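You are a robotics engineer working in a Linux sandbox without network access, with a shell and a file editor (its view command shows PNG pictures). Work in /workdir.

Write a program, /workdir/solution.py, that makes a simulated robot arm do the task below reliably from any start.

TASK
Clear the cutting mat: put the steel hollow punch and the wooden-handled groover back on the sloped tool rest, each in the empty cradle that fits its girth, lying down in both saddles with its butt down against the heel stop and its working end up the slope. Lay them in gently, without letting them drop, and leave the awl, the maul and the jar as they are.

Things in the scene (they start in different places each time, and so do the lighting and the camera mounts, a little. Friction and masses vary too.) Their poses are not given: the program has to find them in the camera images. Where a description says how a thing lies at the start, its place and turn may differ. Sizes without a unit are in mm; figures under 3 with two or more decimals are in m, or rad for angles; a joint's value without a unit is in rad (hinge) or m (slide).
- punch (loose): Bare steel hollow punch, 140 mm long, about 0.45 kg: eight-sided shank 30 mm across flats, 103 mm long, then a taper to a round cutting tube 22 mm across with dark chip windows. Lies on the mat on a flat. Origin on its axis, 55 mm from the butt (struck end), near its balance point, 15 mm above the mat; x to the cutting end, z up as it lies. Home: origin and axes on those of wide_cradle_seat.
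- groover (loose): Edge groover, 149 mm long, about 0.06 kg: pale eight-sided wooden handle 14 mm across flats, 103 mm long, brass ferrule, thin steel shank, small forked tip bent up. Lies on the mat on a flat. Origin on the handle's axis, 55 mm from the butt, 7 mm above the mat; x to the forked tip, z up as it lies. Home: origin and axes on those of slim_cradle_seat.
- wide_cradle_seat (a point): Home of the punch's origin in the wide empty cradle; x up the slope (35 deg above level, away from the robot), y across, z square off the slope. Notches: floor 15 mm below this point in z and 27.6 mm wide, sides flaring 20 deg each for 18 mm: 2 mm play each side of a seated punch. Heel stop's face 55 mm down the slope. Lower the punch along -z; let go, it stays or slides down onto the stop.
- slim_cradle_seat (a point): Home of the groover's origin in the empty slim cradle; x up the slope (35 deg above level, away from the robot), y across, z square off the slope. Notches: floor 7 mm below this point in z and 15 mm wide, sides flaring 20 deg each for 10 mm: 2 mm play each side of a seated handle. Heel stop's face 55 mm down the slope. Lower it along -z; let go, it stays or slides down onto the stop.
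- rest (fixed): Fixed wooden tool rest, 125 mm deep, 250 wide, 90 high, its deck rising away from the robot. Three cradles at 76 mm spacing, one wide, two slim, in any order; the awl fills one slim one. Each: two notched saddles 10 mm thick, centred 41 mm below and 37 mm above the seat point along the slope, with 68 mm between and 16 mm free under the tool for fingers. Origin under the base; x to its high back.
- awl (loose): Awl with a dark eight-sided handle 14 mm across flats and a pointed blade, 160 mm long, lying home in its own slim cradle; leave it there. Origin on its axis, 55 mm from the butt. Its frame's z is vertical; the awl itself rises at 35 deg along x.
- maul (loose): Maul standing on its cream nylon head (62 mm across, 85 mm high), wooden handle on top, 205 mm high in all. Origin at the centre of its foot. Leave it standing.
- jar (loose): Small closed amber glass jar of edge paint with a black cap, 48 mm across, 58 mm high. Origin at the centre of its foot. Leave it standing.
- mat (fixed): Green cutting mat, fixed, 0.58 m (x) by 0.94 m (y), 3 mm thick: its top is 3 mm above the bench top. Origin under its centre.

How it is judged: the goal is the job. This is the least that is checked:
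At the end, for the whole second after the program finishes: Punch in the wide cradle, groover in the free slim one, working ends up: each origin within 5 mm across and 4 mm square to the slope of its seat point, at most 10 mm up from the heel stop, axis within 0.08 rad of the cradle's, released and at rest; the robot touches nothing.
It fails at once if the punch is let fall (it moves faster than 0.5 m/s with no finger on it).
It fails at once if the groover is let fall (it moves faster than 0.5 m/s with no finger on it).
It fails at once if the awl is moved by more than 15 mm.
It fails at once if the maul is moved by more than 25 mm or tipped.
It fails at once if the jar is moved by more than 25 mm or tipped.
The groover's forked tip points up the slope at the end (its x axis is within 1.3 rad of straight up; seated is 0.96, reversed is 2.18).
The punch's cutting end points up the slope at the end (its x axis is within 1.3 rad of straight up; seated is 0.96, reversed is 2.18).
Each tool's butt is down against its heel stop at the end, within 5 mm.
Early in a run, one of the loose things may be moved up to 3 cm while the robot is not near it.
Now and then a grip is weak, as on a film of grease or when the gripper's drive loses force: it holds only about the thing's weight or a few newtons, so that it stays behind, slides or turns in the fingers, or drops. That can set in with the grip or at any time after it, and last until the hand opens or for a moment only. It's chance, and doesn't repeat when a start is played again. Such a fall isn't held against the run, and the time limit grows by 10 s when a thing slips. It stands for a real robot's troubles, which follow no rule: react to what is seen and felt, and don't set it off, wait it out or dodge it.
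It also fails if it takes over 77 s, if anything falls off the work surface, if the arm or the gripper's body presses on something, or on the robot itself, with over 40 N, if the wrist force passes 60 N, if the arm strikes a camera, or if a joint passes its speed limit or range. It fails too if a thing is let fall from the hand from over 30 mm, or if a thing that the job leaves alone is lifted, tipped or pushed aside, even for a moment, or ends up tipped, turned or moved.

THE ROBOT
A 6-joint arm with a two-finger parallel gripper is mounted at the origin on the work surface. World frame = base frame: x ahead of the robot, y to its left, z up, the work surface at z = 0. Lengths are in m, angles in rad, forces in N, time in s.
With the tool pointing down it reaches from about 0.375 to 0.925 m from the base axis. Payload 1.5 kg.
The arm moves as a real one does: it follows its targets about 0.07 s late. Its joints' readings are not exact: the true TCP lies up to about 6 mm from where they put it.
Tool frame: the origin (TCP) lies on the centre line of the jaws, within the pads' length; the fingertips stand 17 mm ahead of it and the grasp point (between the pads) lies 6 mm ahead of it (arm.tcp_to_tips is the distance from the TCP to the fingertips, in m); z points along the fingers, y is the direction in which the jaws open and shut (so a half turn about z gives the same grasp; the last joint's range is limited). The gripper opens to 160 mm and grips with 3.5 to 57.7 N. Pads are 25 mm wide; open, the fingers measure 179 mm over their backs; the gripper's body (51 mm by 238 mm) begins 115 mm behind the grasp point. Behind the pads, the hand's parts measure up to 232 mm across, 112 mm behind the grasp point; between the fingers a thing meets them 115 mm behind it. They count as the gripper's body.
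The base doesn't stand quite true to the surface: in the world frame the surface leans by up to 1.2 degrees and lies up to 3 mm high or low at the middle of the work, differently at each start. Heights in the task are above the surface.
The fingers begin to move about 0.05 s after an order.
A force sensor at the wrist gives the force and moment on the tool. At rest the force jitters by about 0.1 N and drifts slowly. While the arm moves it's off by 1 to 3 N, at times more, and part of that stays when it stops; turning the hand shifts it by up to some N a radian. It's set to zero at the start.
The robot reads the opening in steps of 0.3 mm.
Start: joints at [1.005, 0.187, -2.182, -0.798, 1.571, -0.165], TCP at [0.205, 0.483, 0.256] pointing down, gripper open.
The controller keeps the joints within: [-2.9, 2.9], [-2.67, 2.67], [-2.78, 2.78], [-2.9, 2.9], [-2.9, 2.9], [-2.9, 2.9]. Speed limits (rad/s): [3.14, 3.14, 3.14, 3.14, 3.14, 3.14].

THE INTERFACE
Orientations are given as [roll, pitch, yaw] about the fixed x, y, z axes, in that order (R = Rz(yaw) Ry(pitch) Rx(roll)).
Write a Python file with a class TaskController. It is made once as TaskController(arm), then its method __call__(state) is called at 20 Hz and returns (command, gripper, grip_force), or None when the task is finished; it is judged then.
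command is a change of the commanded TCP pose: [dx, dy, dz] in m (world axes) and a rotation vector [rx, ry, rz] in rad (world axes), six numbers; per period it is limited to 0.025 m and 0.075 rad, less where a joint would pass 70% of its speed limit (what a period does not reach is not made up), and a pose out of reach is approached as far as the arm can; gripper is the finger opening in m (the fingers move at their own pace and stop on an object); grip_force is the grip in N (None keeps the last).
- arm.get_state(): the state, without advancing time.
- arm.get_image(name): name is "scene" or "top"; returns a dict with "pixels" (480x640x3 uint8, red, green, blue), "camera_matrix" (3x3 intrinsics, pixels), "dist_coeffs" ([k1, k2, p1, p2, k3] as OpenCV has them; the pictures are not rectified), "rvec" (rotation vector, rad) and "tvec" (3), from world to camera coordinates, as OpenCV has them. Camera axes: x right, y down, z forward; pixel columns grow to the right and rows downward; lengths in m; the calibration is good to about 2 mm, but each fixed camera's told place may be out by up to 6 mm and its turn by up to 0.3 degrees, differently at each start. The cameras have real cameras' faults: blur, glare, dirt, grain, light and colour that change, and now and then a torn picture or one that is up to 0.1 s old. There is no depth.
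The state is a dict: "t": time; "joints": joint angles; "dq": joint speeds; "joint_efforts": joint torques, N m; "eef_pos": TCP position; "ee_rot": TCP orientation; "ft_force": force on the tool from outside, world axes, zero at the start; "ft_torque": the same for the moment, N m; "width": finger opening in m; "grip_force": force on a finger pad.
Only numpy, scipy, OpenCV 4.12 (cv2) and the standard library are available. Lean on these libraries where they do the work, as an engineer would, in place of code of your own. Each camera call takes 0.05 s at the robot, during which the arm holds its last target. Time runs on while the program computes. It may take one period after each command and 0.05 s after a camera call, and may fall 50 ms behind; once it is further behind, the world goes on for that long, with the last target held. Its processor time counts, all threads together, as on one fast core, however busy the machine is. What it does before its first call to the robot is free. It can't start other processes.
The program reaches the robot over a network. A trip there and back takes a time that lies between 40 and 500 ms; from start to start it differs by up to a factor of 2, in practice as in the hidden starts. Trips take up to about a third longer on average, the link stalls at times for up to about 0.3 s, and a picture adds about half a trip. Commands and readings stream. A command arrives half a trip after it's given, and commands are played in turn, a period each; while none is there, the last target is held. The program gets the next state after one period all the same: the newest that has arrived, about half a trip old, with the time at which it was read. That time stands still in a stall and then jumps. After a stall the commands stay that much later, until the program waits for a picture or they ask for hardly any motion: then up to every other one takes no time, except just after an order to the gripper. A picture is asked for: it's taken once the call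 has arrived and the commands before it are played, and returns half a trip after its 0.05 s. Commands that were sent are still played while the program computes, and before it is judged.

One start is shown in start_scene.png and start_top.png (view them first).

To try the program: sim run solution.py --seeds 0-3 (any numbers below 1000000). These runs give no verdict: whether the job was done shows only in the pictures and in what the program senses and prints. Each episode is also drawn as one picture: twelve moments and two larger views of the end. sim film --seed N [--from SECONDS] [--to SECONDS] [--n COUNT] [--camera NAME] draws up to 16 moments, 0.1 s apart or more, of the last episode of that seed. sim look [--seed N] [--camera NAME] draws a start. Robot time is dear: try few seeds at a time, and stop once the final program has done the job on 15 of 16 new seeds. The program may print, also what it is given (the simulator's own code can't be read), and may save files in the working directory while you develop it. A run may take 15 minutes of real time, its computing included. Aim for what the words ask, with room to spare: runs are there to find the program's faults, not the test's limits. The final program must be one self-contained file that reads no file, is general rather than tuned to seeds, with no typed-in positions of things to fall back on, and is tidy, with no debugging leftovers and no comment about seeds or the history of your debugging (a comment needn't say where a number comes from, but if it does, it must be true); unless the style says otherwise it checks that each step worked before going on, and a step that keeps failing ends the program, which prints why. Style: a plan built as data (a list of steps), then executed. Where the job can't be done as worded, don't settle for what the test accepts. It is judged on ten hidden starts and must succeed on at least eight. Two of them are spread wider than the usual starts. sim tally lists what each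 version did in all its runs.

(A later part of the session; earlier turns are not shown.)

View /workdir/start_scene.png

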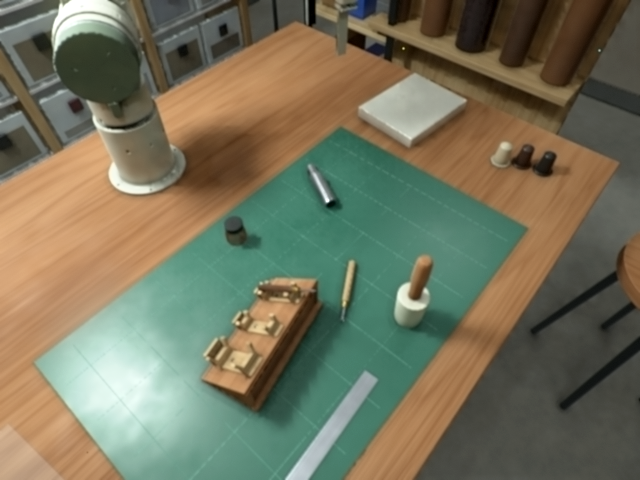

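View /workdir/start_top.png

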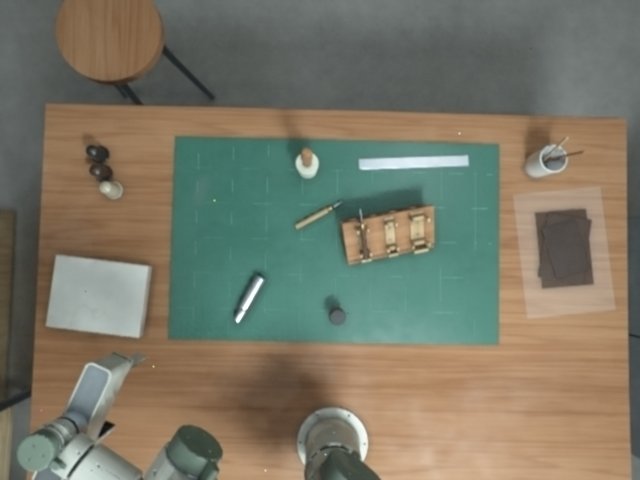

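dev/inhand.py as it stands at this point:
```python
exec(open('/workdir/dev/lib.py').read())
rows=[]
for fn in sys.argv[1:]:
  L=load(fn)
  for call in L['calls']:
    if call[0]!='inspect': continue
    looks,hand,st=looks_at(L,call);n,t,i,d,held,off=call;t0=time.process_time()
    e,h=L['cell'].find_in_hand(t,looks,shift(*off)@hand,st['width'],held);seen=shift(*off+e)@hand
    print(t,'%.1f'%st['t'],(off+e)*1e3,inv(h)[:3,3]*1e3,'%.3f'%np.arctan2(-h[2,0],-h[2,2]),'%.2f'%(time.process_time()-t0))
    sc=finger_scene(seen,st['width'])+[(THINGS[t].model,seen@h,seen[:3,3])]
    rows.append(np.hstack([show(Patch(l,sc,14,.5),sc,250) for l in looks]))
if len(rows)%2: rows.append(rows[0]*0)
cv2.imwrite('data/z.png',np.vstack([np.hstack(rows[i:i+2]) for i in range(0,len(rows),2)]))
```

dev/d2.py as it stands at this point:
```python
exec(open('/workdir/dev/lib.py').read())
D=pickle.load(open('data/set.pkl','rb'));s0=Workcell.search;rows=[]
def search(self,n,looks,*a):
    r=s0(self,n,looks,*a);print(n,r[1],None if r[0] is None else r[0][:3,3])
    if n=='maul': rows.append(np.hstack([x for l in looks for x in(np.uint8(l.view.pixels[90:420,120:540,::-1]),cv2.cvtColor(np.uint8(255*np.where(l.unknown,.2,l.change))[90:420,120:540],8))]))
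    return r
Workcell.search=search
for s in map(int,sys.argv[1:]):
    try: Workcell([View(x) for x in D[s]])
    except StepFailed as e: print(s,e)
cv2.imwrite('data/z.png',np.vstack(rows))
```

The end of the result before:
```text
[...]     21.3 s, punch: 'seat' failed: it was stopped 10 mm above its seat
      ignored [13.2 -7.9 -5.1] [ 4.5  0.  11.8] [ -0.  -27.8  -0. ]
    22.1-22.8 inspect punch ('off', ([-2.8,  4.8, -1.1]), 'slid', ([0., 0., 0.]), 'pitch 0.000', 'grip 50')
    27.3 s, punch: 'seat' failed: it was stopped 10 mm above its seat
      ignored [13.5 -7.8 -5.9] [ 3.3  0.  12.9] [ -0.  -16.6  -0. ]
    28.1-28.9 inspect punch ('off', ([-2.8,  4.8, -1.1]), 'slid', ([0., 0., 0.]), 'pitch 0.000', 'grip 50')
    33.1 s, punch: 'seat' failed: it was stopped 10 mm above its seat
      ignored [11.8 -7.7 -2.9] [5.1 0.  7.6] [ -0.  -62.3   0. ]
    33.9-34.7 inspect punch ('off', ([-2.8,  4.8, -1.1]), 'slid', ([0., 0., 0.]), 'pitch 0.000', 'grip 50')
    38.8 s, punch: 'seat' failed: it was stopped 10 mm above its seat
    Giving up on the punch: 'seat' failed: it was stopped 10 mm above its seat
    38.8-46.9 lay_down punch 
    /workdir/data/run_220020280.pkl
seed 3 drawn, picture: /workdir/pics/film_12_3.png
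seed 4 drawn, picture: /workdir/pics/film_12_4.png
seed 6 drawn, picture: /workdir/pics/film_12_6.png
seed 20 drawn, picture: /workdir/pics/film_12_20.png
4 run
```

```bash
cd /workdir; export OPENBLAS_NUM_THREADS=1; cd data; mv run_220026556.pkl r3.pkl; mv run_220037103.pkl r20.pkl; mv run_220031652.pkl r4.pkl; mv run_220020280.pkl r6.pkl; cd ..; cat > dev/inhand.py <<'E'
exec(open('/workdir/dev/lib.py').read())
from multiprocessing import Pool
def one(fn):
  L=load(fn);rows=[];txt=[fn];c=L['cell'];truth={i:(t,h,F) for t,i,h,F in L.get('seated',[])};h0=None;prev=None
  for call in L['calls']:
    n,t,i,d,held,off=call
    if n=='lift': h0=held
    if n=='inspect':
      looks,hand,st=looks_at(L,call);t0=time.process_time()
      e,h=c.find_in_hand(t,looks,shift(*off)@hand,st['width'],h0);seen=shift(*off+e)@hand;dd=inv(h0)@h
      s='%s %.1f off %s slid %s pitch %.3f  %.2fs'%(t,st['t'],(off+e)*1e3,dd[:3,3]*1e3,rotvec(dd)[1],time.process_time()-t0)
      if i+2 in truth: err=inv(c.seats[t])@shift(*off+e)@truth[i+2][1]@h;s+='   TRUTH ERR %s rot %s'%(err[:3,3]*1e3,rotvec(err)*1e3)
      txt.append(s)
      sc=finger_scene(seen,st['width'])+[(THINGS[t].model,seen@h,seen[:3,3])]
      im=np.hstack([show(Patch(l,sc,12,.5),sc,250) for l in looks]);cv2.putText(im,'%s %.1f'%(fn[5:],st['t']),(2,12),0,.5,(0,255,255));rows.append(im)
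  return rows,txt
with Pool(4) as p: R=p.map(one,sys.argv[1:])
rows=[r for x in R for r in x[0]]
for x in R: print('\n  '.join(x[1]))
if len(rows)%2: rows.append(rows[0]*0)
for k in range(0,len(rows),12): cv2.imwrite('data/z%d.png'%(k//12),np.vstack([np.hstack(rows[i:i+2]) for i in range(k,min(k+12,len(rows)),2)]))
E
python3 dev/inhand.py data/r3.pkl data/r20.pkl data/r4.pkl data/r6.pkl
```

View /workdir/data/z0.png

View /workdir/data/z1.png

```text
data/r3.pkl
  punch 13.3 off [ 2.86 -1.37  2.93] slid [20.32  0.    5.5 ] pitch -0.019  1.00s
  punch 17.8 off [ 3.1  -0.77  2.  ] slid [-1.6   0.    2.52] pitch -0.030  1.10s   TRUTH ERR [-4.49  0.23  1.83] rot [ -0.17 -29.27  -0.77]
  groover 40.0 off [1.42 1.46 5.14] slid [2.47 0.   0.  ] pitch 0.000  0.35s
  groover 45.1 off [ 2.56 -2.22  7.43] slid [4.36 0.   0.  ] pitch 0.000  0.31s   TRUTH ERR [ 2.52 -0.1   4.93] rot [ 0.44  0.94 -1.11]
data/r20.pkl
  punch 13.2 off [ 4.49 -0.49  4.51] slid [-5.24  0.    0.  ] pitch 0.000  0.42s
  punch 17.4 off [ 4.94 -5.59  3.6 ] slid [-16.7   0.    0. ] pitch 0.000  1.20s
  punch 21.9 off [ 3.65 -5.33  4.48] slid [-10.23   0.     0.  ] pitch 0.000  0.60s
  punch 44.7 off [ 6.51 -5.43  9.45] slid [-1.74  0.    0.  ] pitch 0.000  0.45s
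  punch 47.9 off [ 3.94 -5.91  6.75] slid [-2.26  0.    0.  ] pitch 0.000  0.52s   TRUTH ERR [-1.54 -0.38  4.74] rot [ 0.15  0.63 -1.11]
data/r4.pkl
  punch 15.0 off [-0.55 -2.74  2.71] slid [-1.7  0.   0. ] pitch 0.000  0.47s
  punch 19.2 off [ 3.58 -1.16  2.1 ] slid [-4.42  0.    0.  ] pitch 0.000  0.60s   TRUTH ERR [-3.56 -0.13  0.47] rot [ 0.5  -0.04 -1.02]
  groover 43.3 off [1.58 2.23 1.49] slid [0.31 0.   0.  ] pitch 0.000  0.29s
  groover 48.8 off [ 3.57 -1.5  -0.29] slid [-18.33   0.     0.  ] pitch 0.000  0.59s   TRUTH ERR [-16.24  -1.62  -1.64] rot [ 0.37  0.55 -0.03]
data/r6.pkl
  punch 12.8 off [-2.87  4.28  0.08] slid [0.07 0.   0.  ] pitch 0.000  0.95s
  punch 17.4 off [ 7.51 -2.85 -3.24] slid [ 5.78 -0.   11.15] pitch 0.025  1.79s
  punch 22.8 off [11.42 -3.3  -5.71] slid [ 5.63  0.   11.56] pitch -0.040  1.77s
  punch 28.8 off [11.79 -3.07 -7.07] slid [ 1.73  0.   16.45] pitch 0.038  1.88s
  punch 34.6 off [10.78 -3.06 -5.89] slid [ 5.58 -0.    9.94] pitch -0.055  1.91s
```

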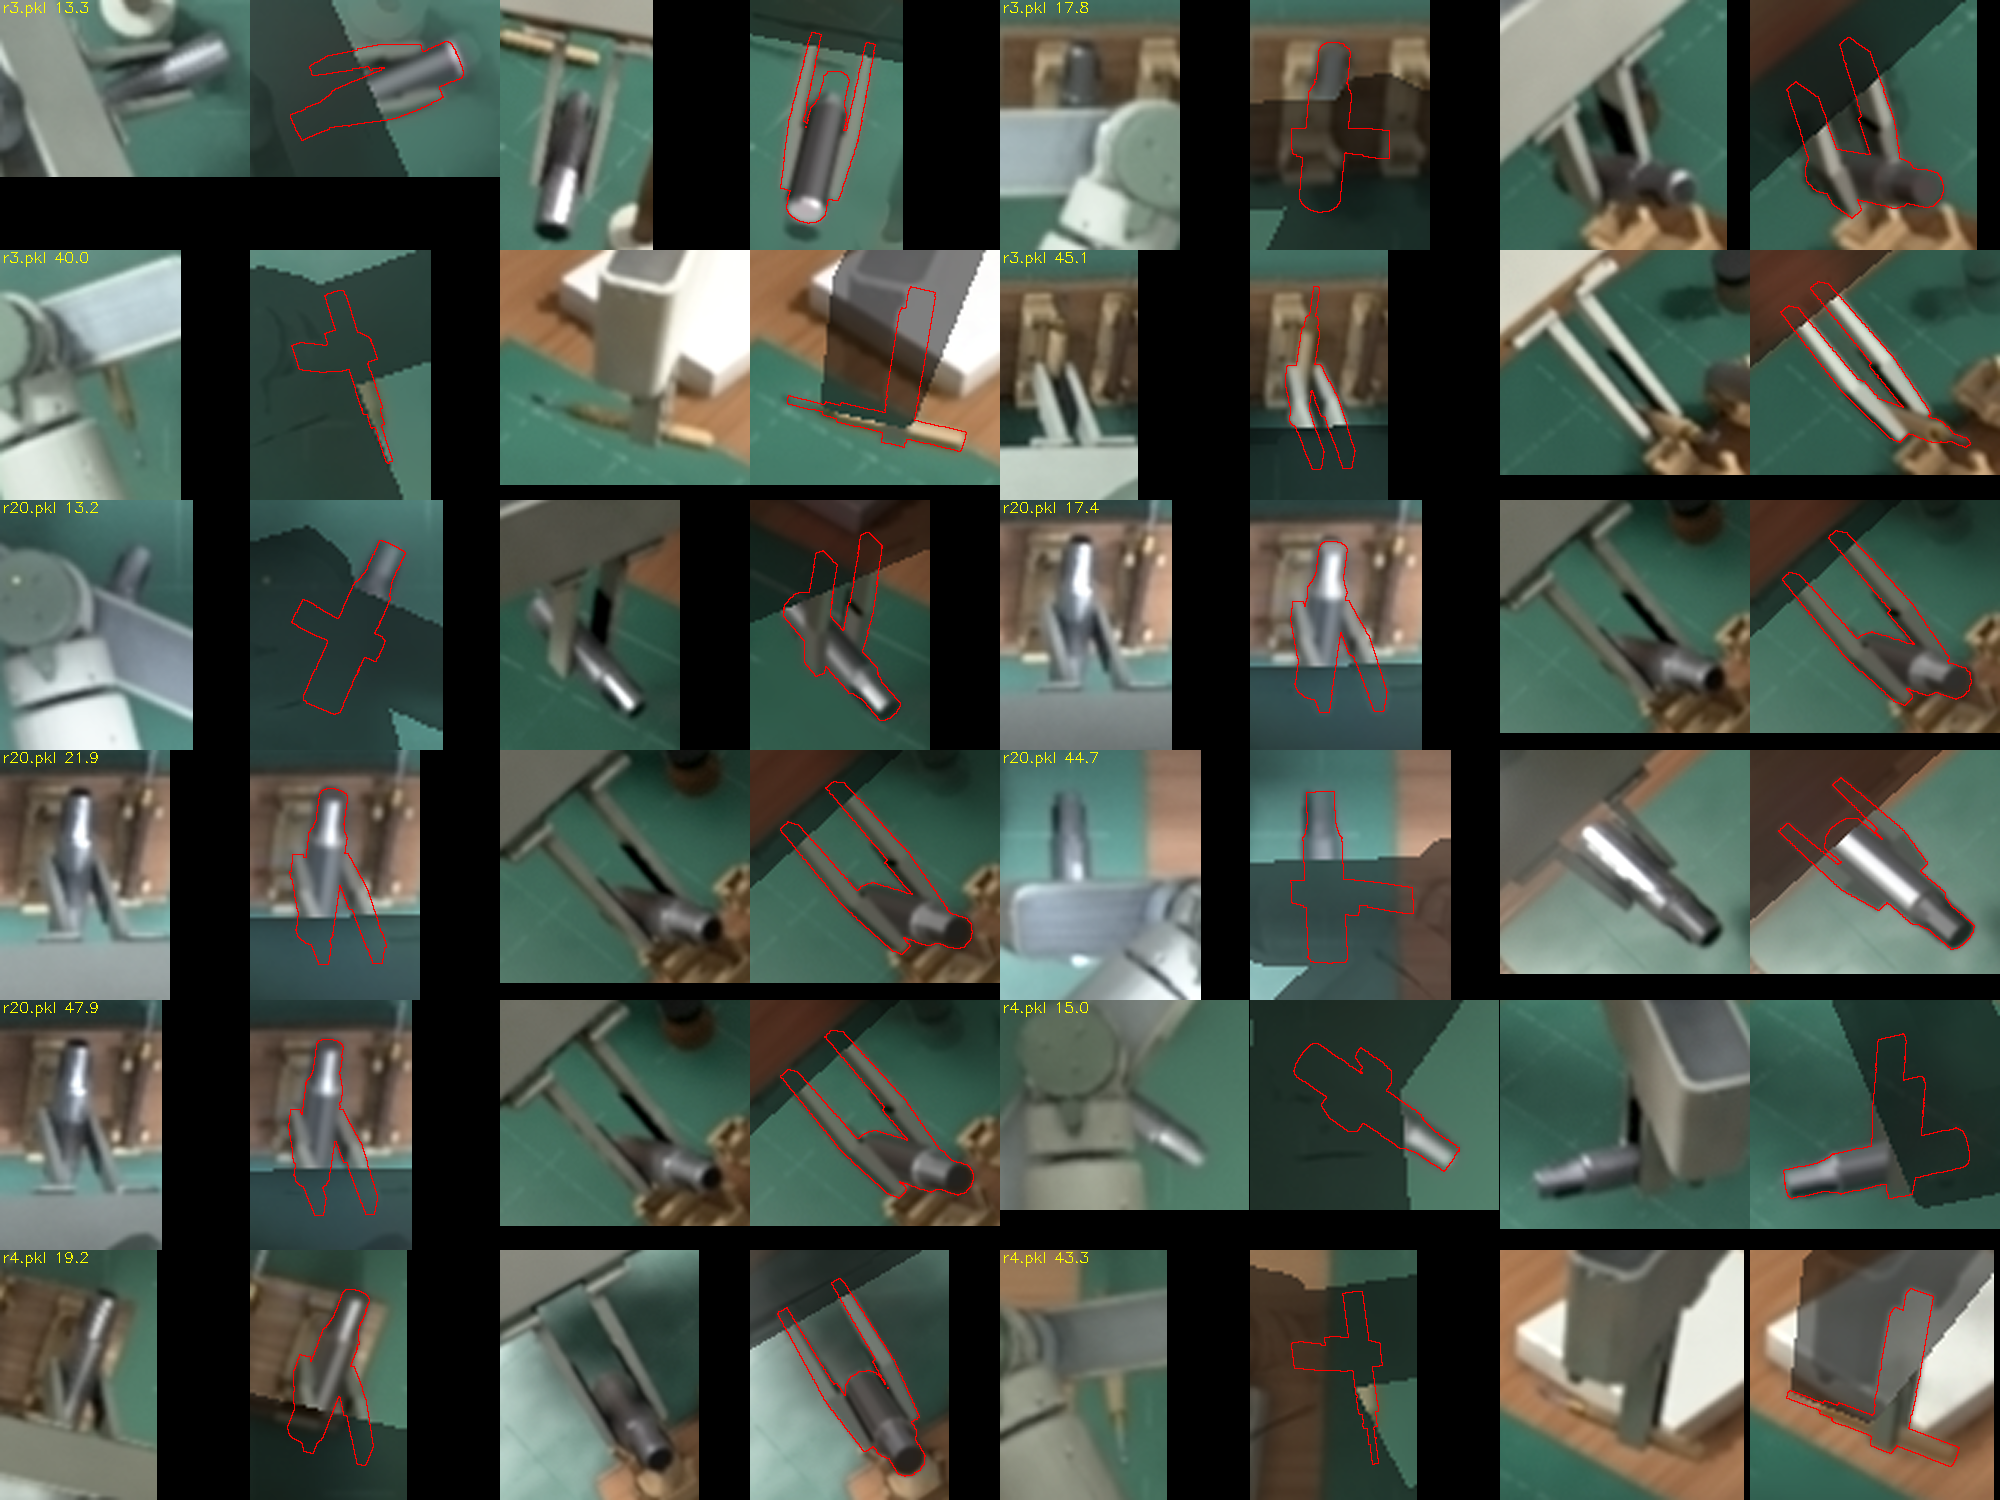

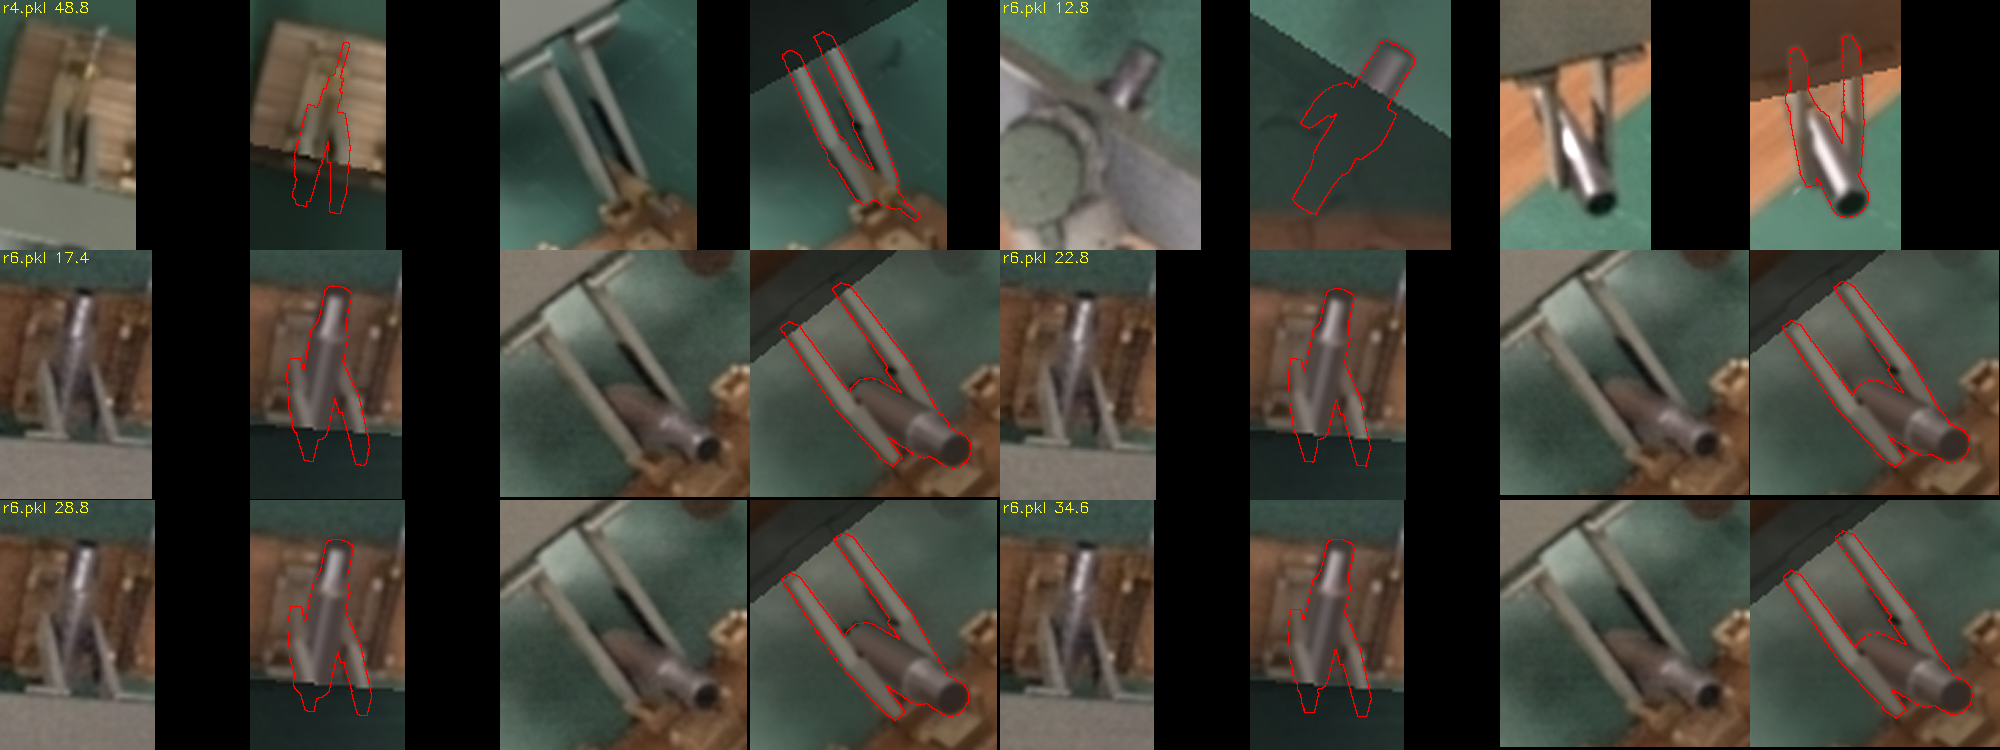

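```bash
cd /workdir; export OPENBLAS_NUM_THREADS=1; cat > dev/handfit.py <<'E'
exec(open('/workdir/dev/lib.py').read())
from multiprocessing import Pool
G=dict(hw=9,inn=2.6,out0=9.4,out1=12.6,out2=8.2,pad=-35,tip=17,bz0=-112,bz1=-200,bx=25.5,by=119,ch=7,cz=-106,cx=10,cy0=-2,cy1=36)
def mk(G):
    F={}
    for side in(-1,1):
        ring=lambda z,i,o,h=G['hw']:[(-h,side*i,z),(h,side*i,z),(h,side*o,z),(-h,side*o,z)]
        F[side]=Model([(f"slide{side}",ring(G['bz0'],G['cy0'],G['cy1'],G['cx']),ring(G['cz'],G['cy0'],G['cy1'],G['cx'])),(f"finger{side}",ring(G['cz'],G['inn'],G['out0']),ring(G['pad'],G['inn'],G['out1'])),(f"pad{side}",ring(G['pad'],0,G['out1']),ring(G['tip'],0,G['out2']))])
    x,y,c=G['bx'],G['by'],G['ch'];o=[(x,y-c),(x-c,y),(c-x,y),(-x,y-c),(-x,c-y),(c-x,-y),(x-c,-y),(x,c-y)]
    return F,Model([('body',*([(a,b,z) for a,b in o] for z in(G['bz0'],G['bz1'])))])
def sc(M,x,hand,w,t,held):
    seen=shift(*x[:3])@hand;F,B=M;P=lambda *a:apply(seen,np.array(a))
    s=[(F[k],seen@shift(y=k*w/2),P(0,k*.02,0)) for k in F]+[(B,seen,P(0,0,-.2))]
    if held is not None: s.append((THINGS[t].model,seen@held,P(0,0,0)))
    return s
a0=arm_clouds
arm_clouds=lambda q:a0(q)[1:]
items=[];Ls={}
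for fn in sys.argv[1:]:
  L=Ls[fn]=load(fn)
  for call in L['calls']:
    n,t,i,d,held,off=call
    if n=='lift': h0=held
    if n in('inspect','confirm'):
        looks,hand,st=looks_at(L,call);looks=[l.without(L['cell'].clouds(but=t if n=='inspect' else None)) for l in looks]
        items.append(dict(fn=fn,n=n,t=t,i=i,looks=looks,hand=hand,st=st,held=h0 if n=='inspect' else None,x=off.copy()))
keys=list(G)
def one(j):
    it=items[j];M=mk(G);a=(it['hand'],it['st']['width'],it['t'],it['held']);ps=[Patch(l,sc(M,it['x'],*a),8,.3) for l in it['looks']];t0=time.process_time()
    x,c=fit(ps,lambda x:sc(M,x,*a),[MM]*3,[.02]*3,it['x'],rounds=12);t0=time.process_time()-t0
    im=np.hstack([show(p,sc(M,x,*a),250) for p in ps])
    g,c=fit(ps,lambda z:sc(mk({k:G[k]+d for k,d in zip(keys,z[3:])}),z,*a),[MM]*3+[.8]*len(keys),[.02]*3+[1.]*len(keys),np.r_[x,np.zeros(len(keys))],rounds=6)
    return x,g[3:],im,t0
for r in range(4):
    with Pool(4) as p: R=p.map(one,range(len(items)))
    for it,x in zip(items,R): it['x']=x[0]
    res=[x[1] for x in R];G.update({k:G[k]+d for k,d in zip(keys,np.mean(res,0))});print({k:(round(float(G[k]),1),round(float(s),1)) for k,s in zip(keys,np.std(res,0))})
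for it,x in zip(items,R):
    L=Ls[it['fn']];c=L['cell'];t=it['t'];s=''
    if it['n']=='confirm':
        call=[k for k in L['calls'] if k[0]=='lift' and k[2]==it['i']+2]
        if call:
            call=call[0];st=[k for k in L['states'] if k['tag']=='lift' and k['t']>it['st']['t']][0]
            slide=(inv(shift(*it['x'])@arm_frames(st['joints'])[4]@call[4])@call[3]['poses'][t])[:3,3];s='slide %s'%(slide*1e3)
    for tt,i,h,F in L.get('seated',[]):
        if i==it['i']+2: s='TRUTH ERR %s'%((inv(c.seats[t])@shift(*it['x'])@h@it['held']@shift(x=slide[0]))[:3,3]*1e3)
    print(it['fn'],it['n'],t,'%.1f'%it['st']['t'],it['x']*1e3,'%.2fs'%x[3],s)
rows=[x[2] for x in R[:12]];cv2.imwrite('data/z.png',np.vstack([np.hstack(rows[i:i+2]) for i in range(0,12,2)]))
E
python3 dev/handfit.py data/r3.pkl data/r20.pkl data/r4.pkl data/r6.pkl
```

View /workdir/data/z.png

```text
{'hw': (10.7, 1.7), 'inn': (2.8, 0.8), 'out0': (10.5, 1.2), 'out1': (10.9, 1.5), 'out2': (8.8, 0.7), 'pad': (-35.9, 1.5), 'tip': (17.9, 1.3), 'bz0': (-116.5, 2.4), 'bz1': (-199.2, 1.7), 'bx': (24.6, 1.7), 'by': (118.2, 0.9), 'ch': (7.2, 1.5), 'cz': (-105.6, 1.2), 'cx': (10.4, 0.9), 'cy0': (-2.5, 0.9), 'cy1': (37.1, 1.6)}
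{'hw': (11.8, 1.2), 'inn': (3.0, 0.9), 'out0': (11.3, 0.9), 'out1': (10.2, 1.1), 'out2': (8.9, 0.8), 'pad': (-36.3, 1.2), 'tip': (18.0, 1.0), 'bz0': (-117.9, 1.9), 'bz1': (-199.8, 1.5), 'bx': (24.5, 1.5), 'by': (118.1, 0.8), 'ch': (7.0, 1.5), 'cz': (-105.5, 1.7), 'cx': (10.8, 0.9), 'cy0': (-3.0, 1.0), 'cy1': (37.8, 1.5)}
{'hw': (12.4, 1.1), 'inn': (3.1, 0.9), 'out0': (11.8, 0.7), 'out1': (9.8, 1.0), 'out2': (8.6, 1.0), 'pad': (-37.0, 1.1), 'tip': (17.8, 0.9), 'bz0': (-118.4, 1.9), 'bz1': (-200.0, 1.4), 'bx': (24.4, 1.4), 'by': (118.1, 0.8), 'ch': (7.0, 1.5), 'cz': (-105.7, 1.5), 'cx': (11.1, 0.9), 'cy0': (-3.5, 1.1), 'cy1': (38.4, 1.5)}
{'hw': (12.7, 1.1), 'inn': (3.1, 0.9), 'out0': (12.0, 0.8), 'out1': (9.7, 0.9), 'out2': (8.5, 0.9), 'pad': (-37.5, 1.4), 'tip': (17.4, 1.1), 'bz0': (-118.9, 1.6), 'bz1': (-200.6, 1.5), 'bx': (24.5, 1.4), 'by': (118.1, 0.8), 'ch': (7.0, 1.5), 'cz': (-105.9, 1.7), 'cx': (11.7, 1.4), 'cy0': (-4.0, 1.1), 'cy1': (38.9, 1.6)}
data/r3.pkl confirm punch 6.2 [-0.01  2.52  3.22] 0.25s slide [-2.3   1.39  1.22]
data/r3.pkl inspect punch 13.3 [0.04 2.56 2.71] 0.32s 
data/r3.pkl inspect punch 17.8 [ 1.7  -2.3   6.87] 0.15s TRUTH ERR [-3.49 -1.21  4.1 ]
data/r3.pkl confirm groover 34.5 [ 3.16 -1.25  9.43] 0.17s slide [ 3.28 -2.37 -6.6 ]
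data/r3.pkl inspect groover 40.0 [ 2.96 -1.14  7.78] 0.07s 
data/r3.pkl inspect groover 45.1 [ 0.51 -2.03  6.24] 0.50s TRUTH ERR [-0.92  0.17  5.17]
data/r20.pkl confirm punch 6.2 [ 2.34 -0.79  3.12] 0.24s slide [-2.87 -0.47  0.1 ]
data/r20.pkl inspect punch 13.2 [ 2.7  -0.83  2.96] 0.79s 
data/r20.pkl inspect punch 17.4 [-1.3  -3.61 -0.02] 0.74s 
data/r20.pkl inspect punch 21.9 [-0.97 -3.64  0.98] 0.65s 
data/r20.pkl confirm punch 38.0 [-0.11 -6.1   6.21] 0.20s slide [4.67 1.19 1.55]
data/r20.pkl inspect punch 44.7 [-1.51 -6.03  3.49] 0.30s 
data/r20.pkl inspect punch 47.9 [-0.02 -4.    2.24] 0.76s TRUTH ERR [-0.42  1.63  3.4 ]
data/r20.pkl confirm groover 65.2 [ 2.71 -1.66 11.13] 0.10s slide [ 1.65 -3.95 -6.65]
data/r4.pkl confirm punch 7.9 [0.46 1.07 5.  ] 0.05s slide [ 1.4  -0.06 -4.22]
data/r4.pkl inspect punch 15.0 [1.14 0.54 1.91] 0.20s 
data/r4.pkl inspect punch 19.2 [-2.27  0.26 -0.89] 0.49s TRUTH ERR [-4.4   0.04  1.4 ]
data/r4.pkl confirm groover 37.5 [3.59 0.07 7.22] 0.16s slide [ 0.81  1.34 -6.1 ]
data/r4.pkl inspect groover 43.3 [ 2.85 -0.64  6.33] 0.13s 
data/r4.pkl inspect groover 48.8 [-1.15  0.52  0.46] 0.32s TRUTH ERR [-0.83 -0.64  1.82]
data/r6.pkl confirm punch 6.0 [0.57 1.96 0.84] 0.21s slide [-0.26  2.26 -0.55]
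data/r6.pkl inspect punch 12.8 [0.62 0.83 3.01] 0.12s 
data/r6.pkl inspect punch 17.4 [ 1.36 -1.42  1.57] 0.58s 
data/r6.pkl inspect punch 22.8 [ 1.4  -1.32  1.61] 1.15s 
data/r6.pkl inspect punch 28.8 [ 1.53 -1.4   1.88] 0.51s 
data/r6.pkl inspect punch 34.6 [ 1.62 -1.4   1.94] 0.48s
```

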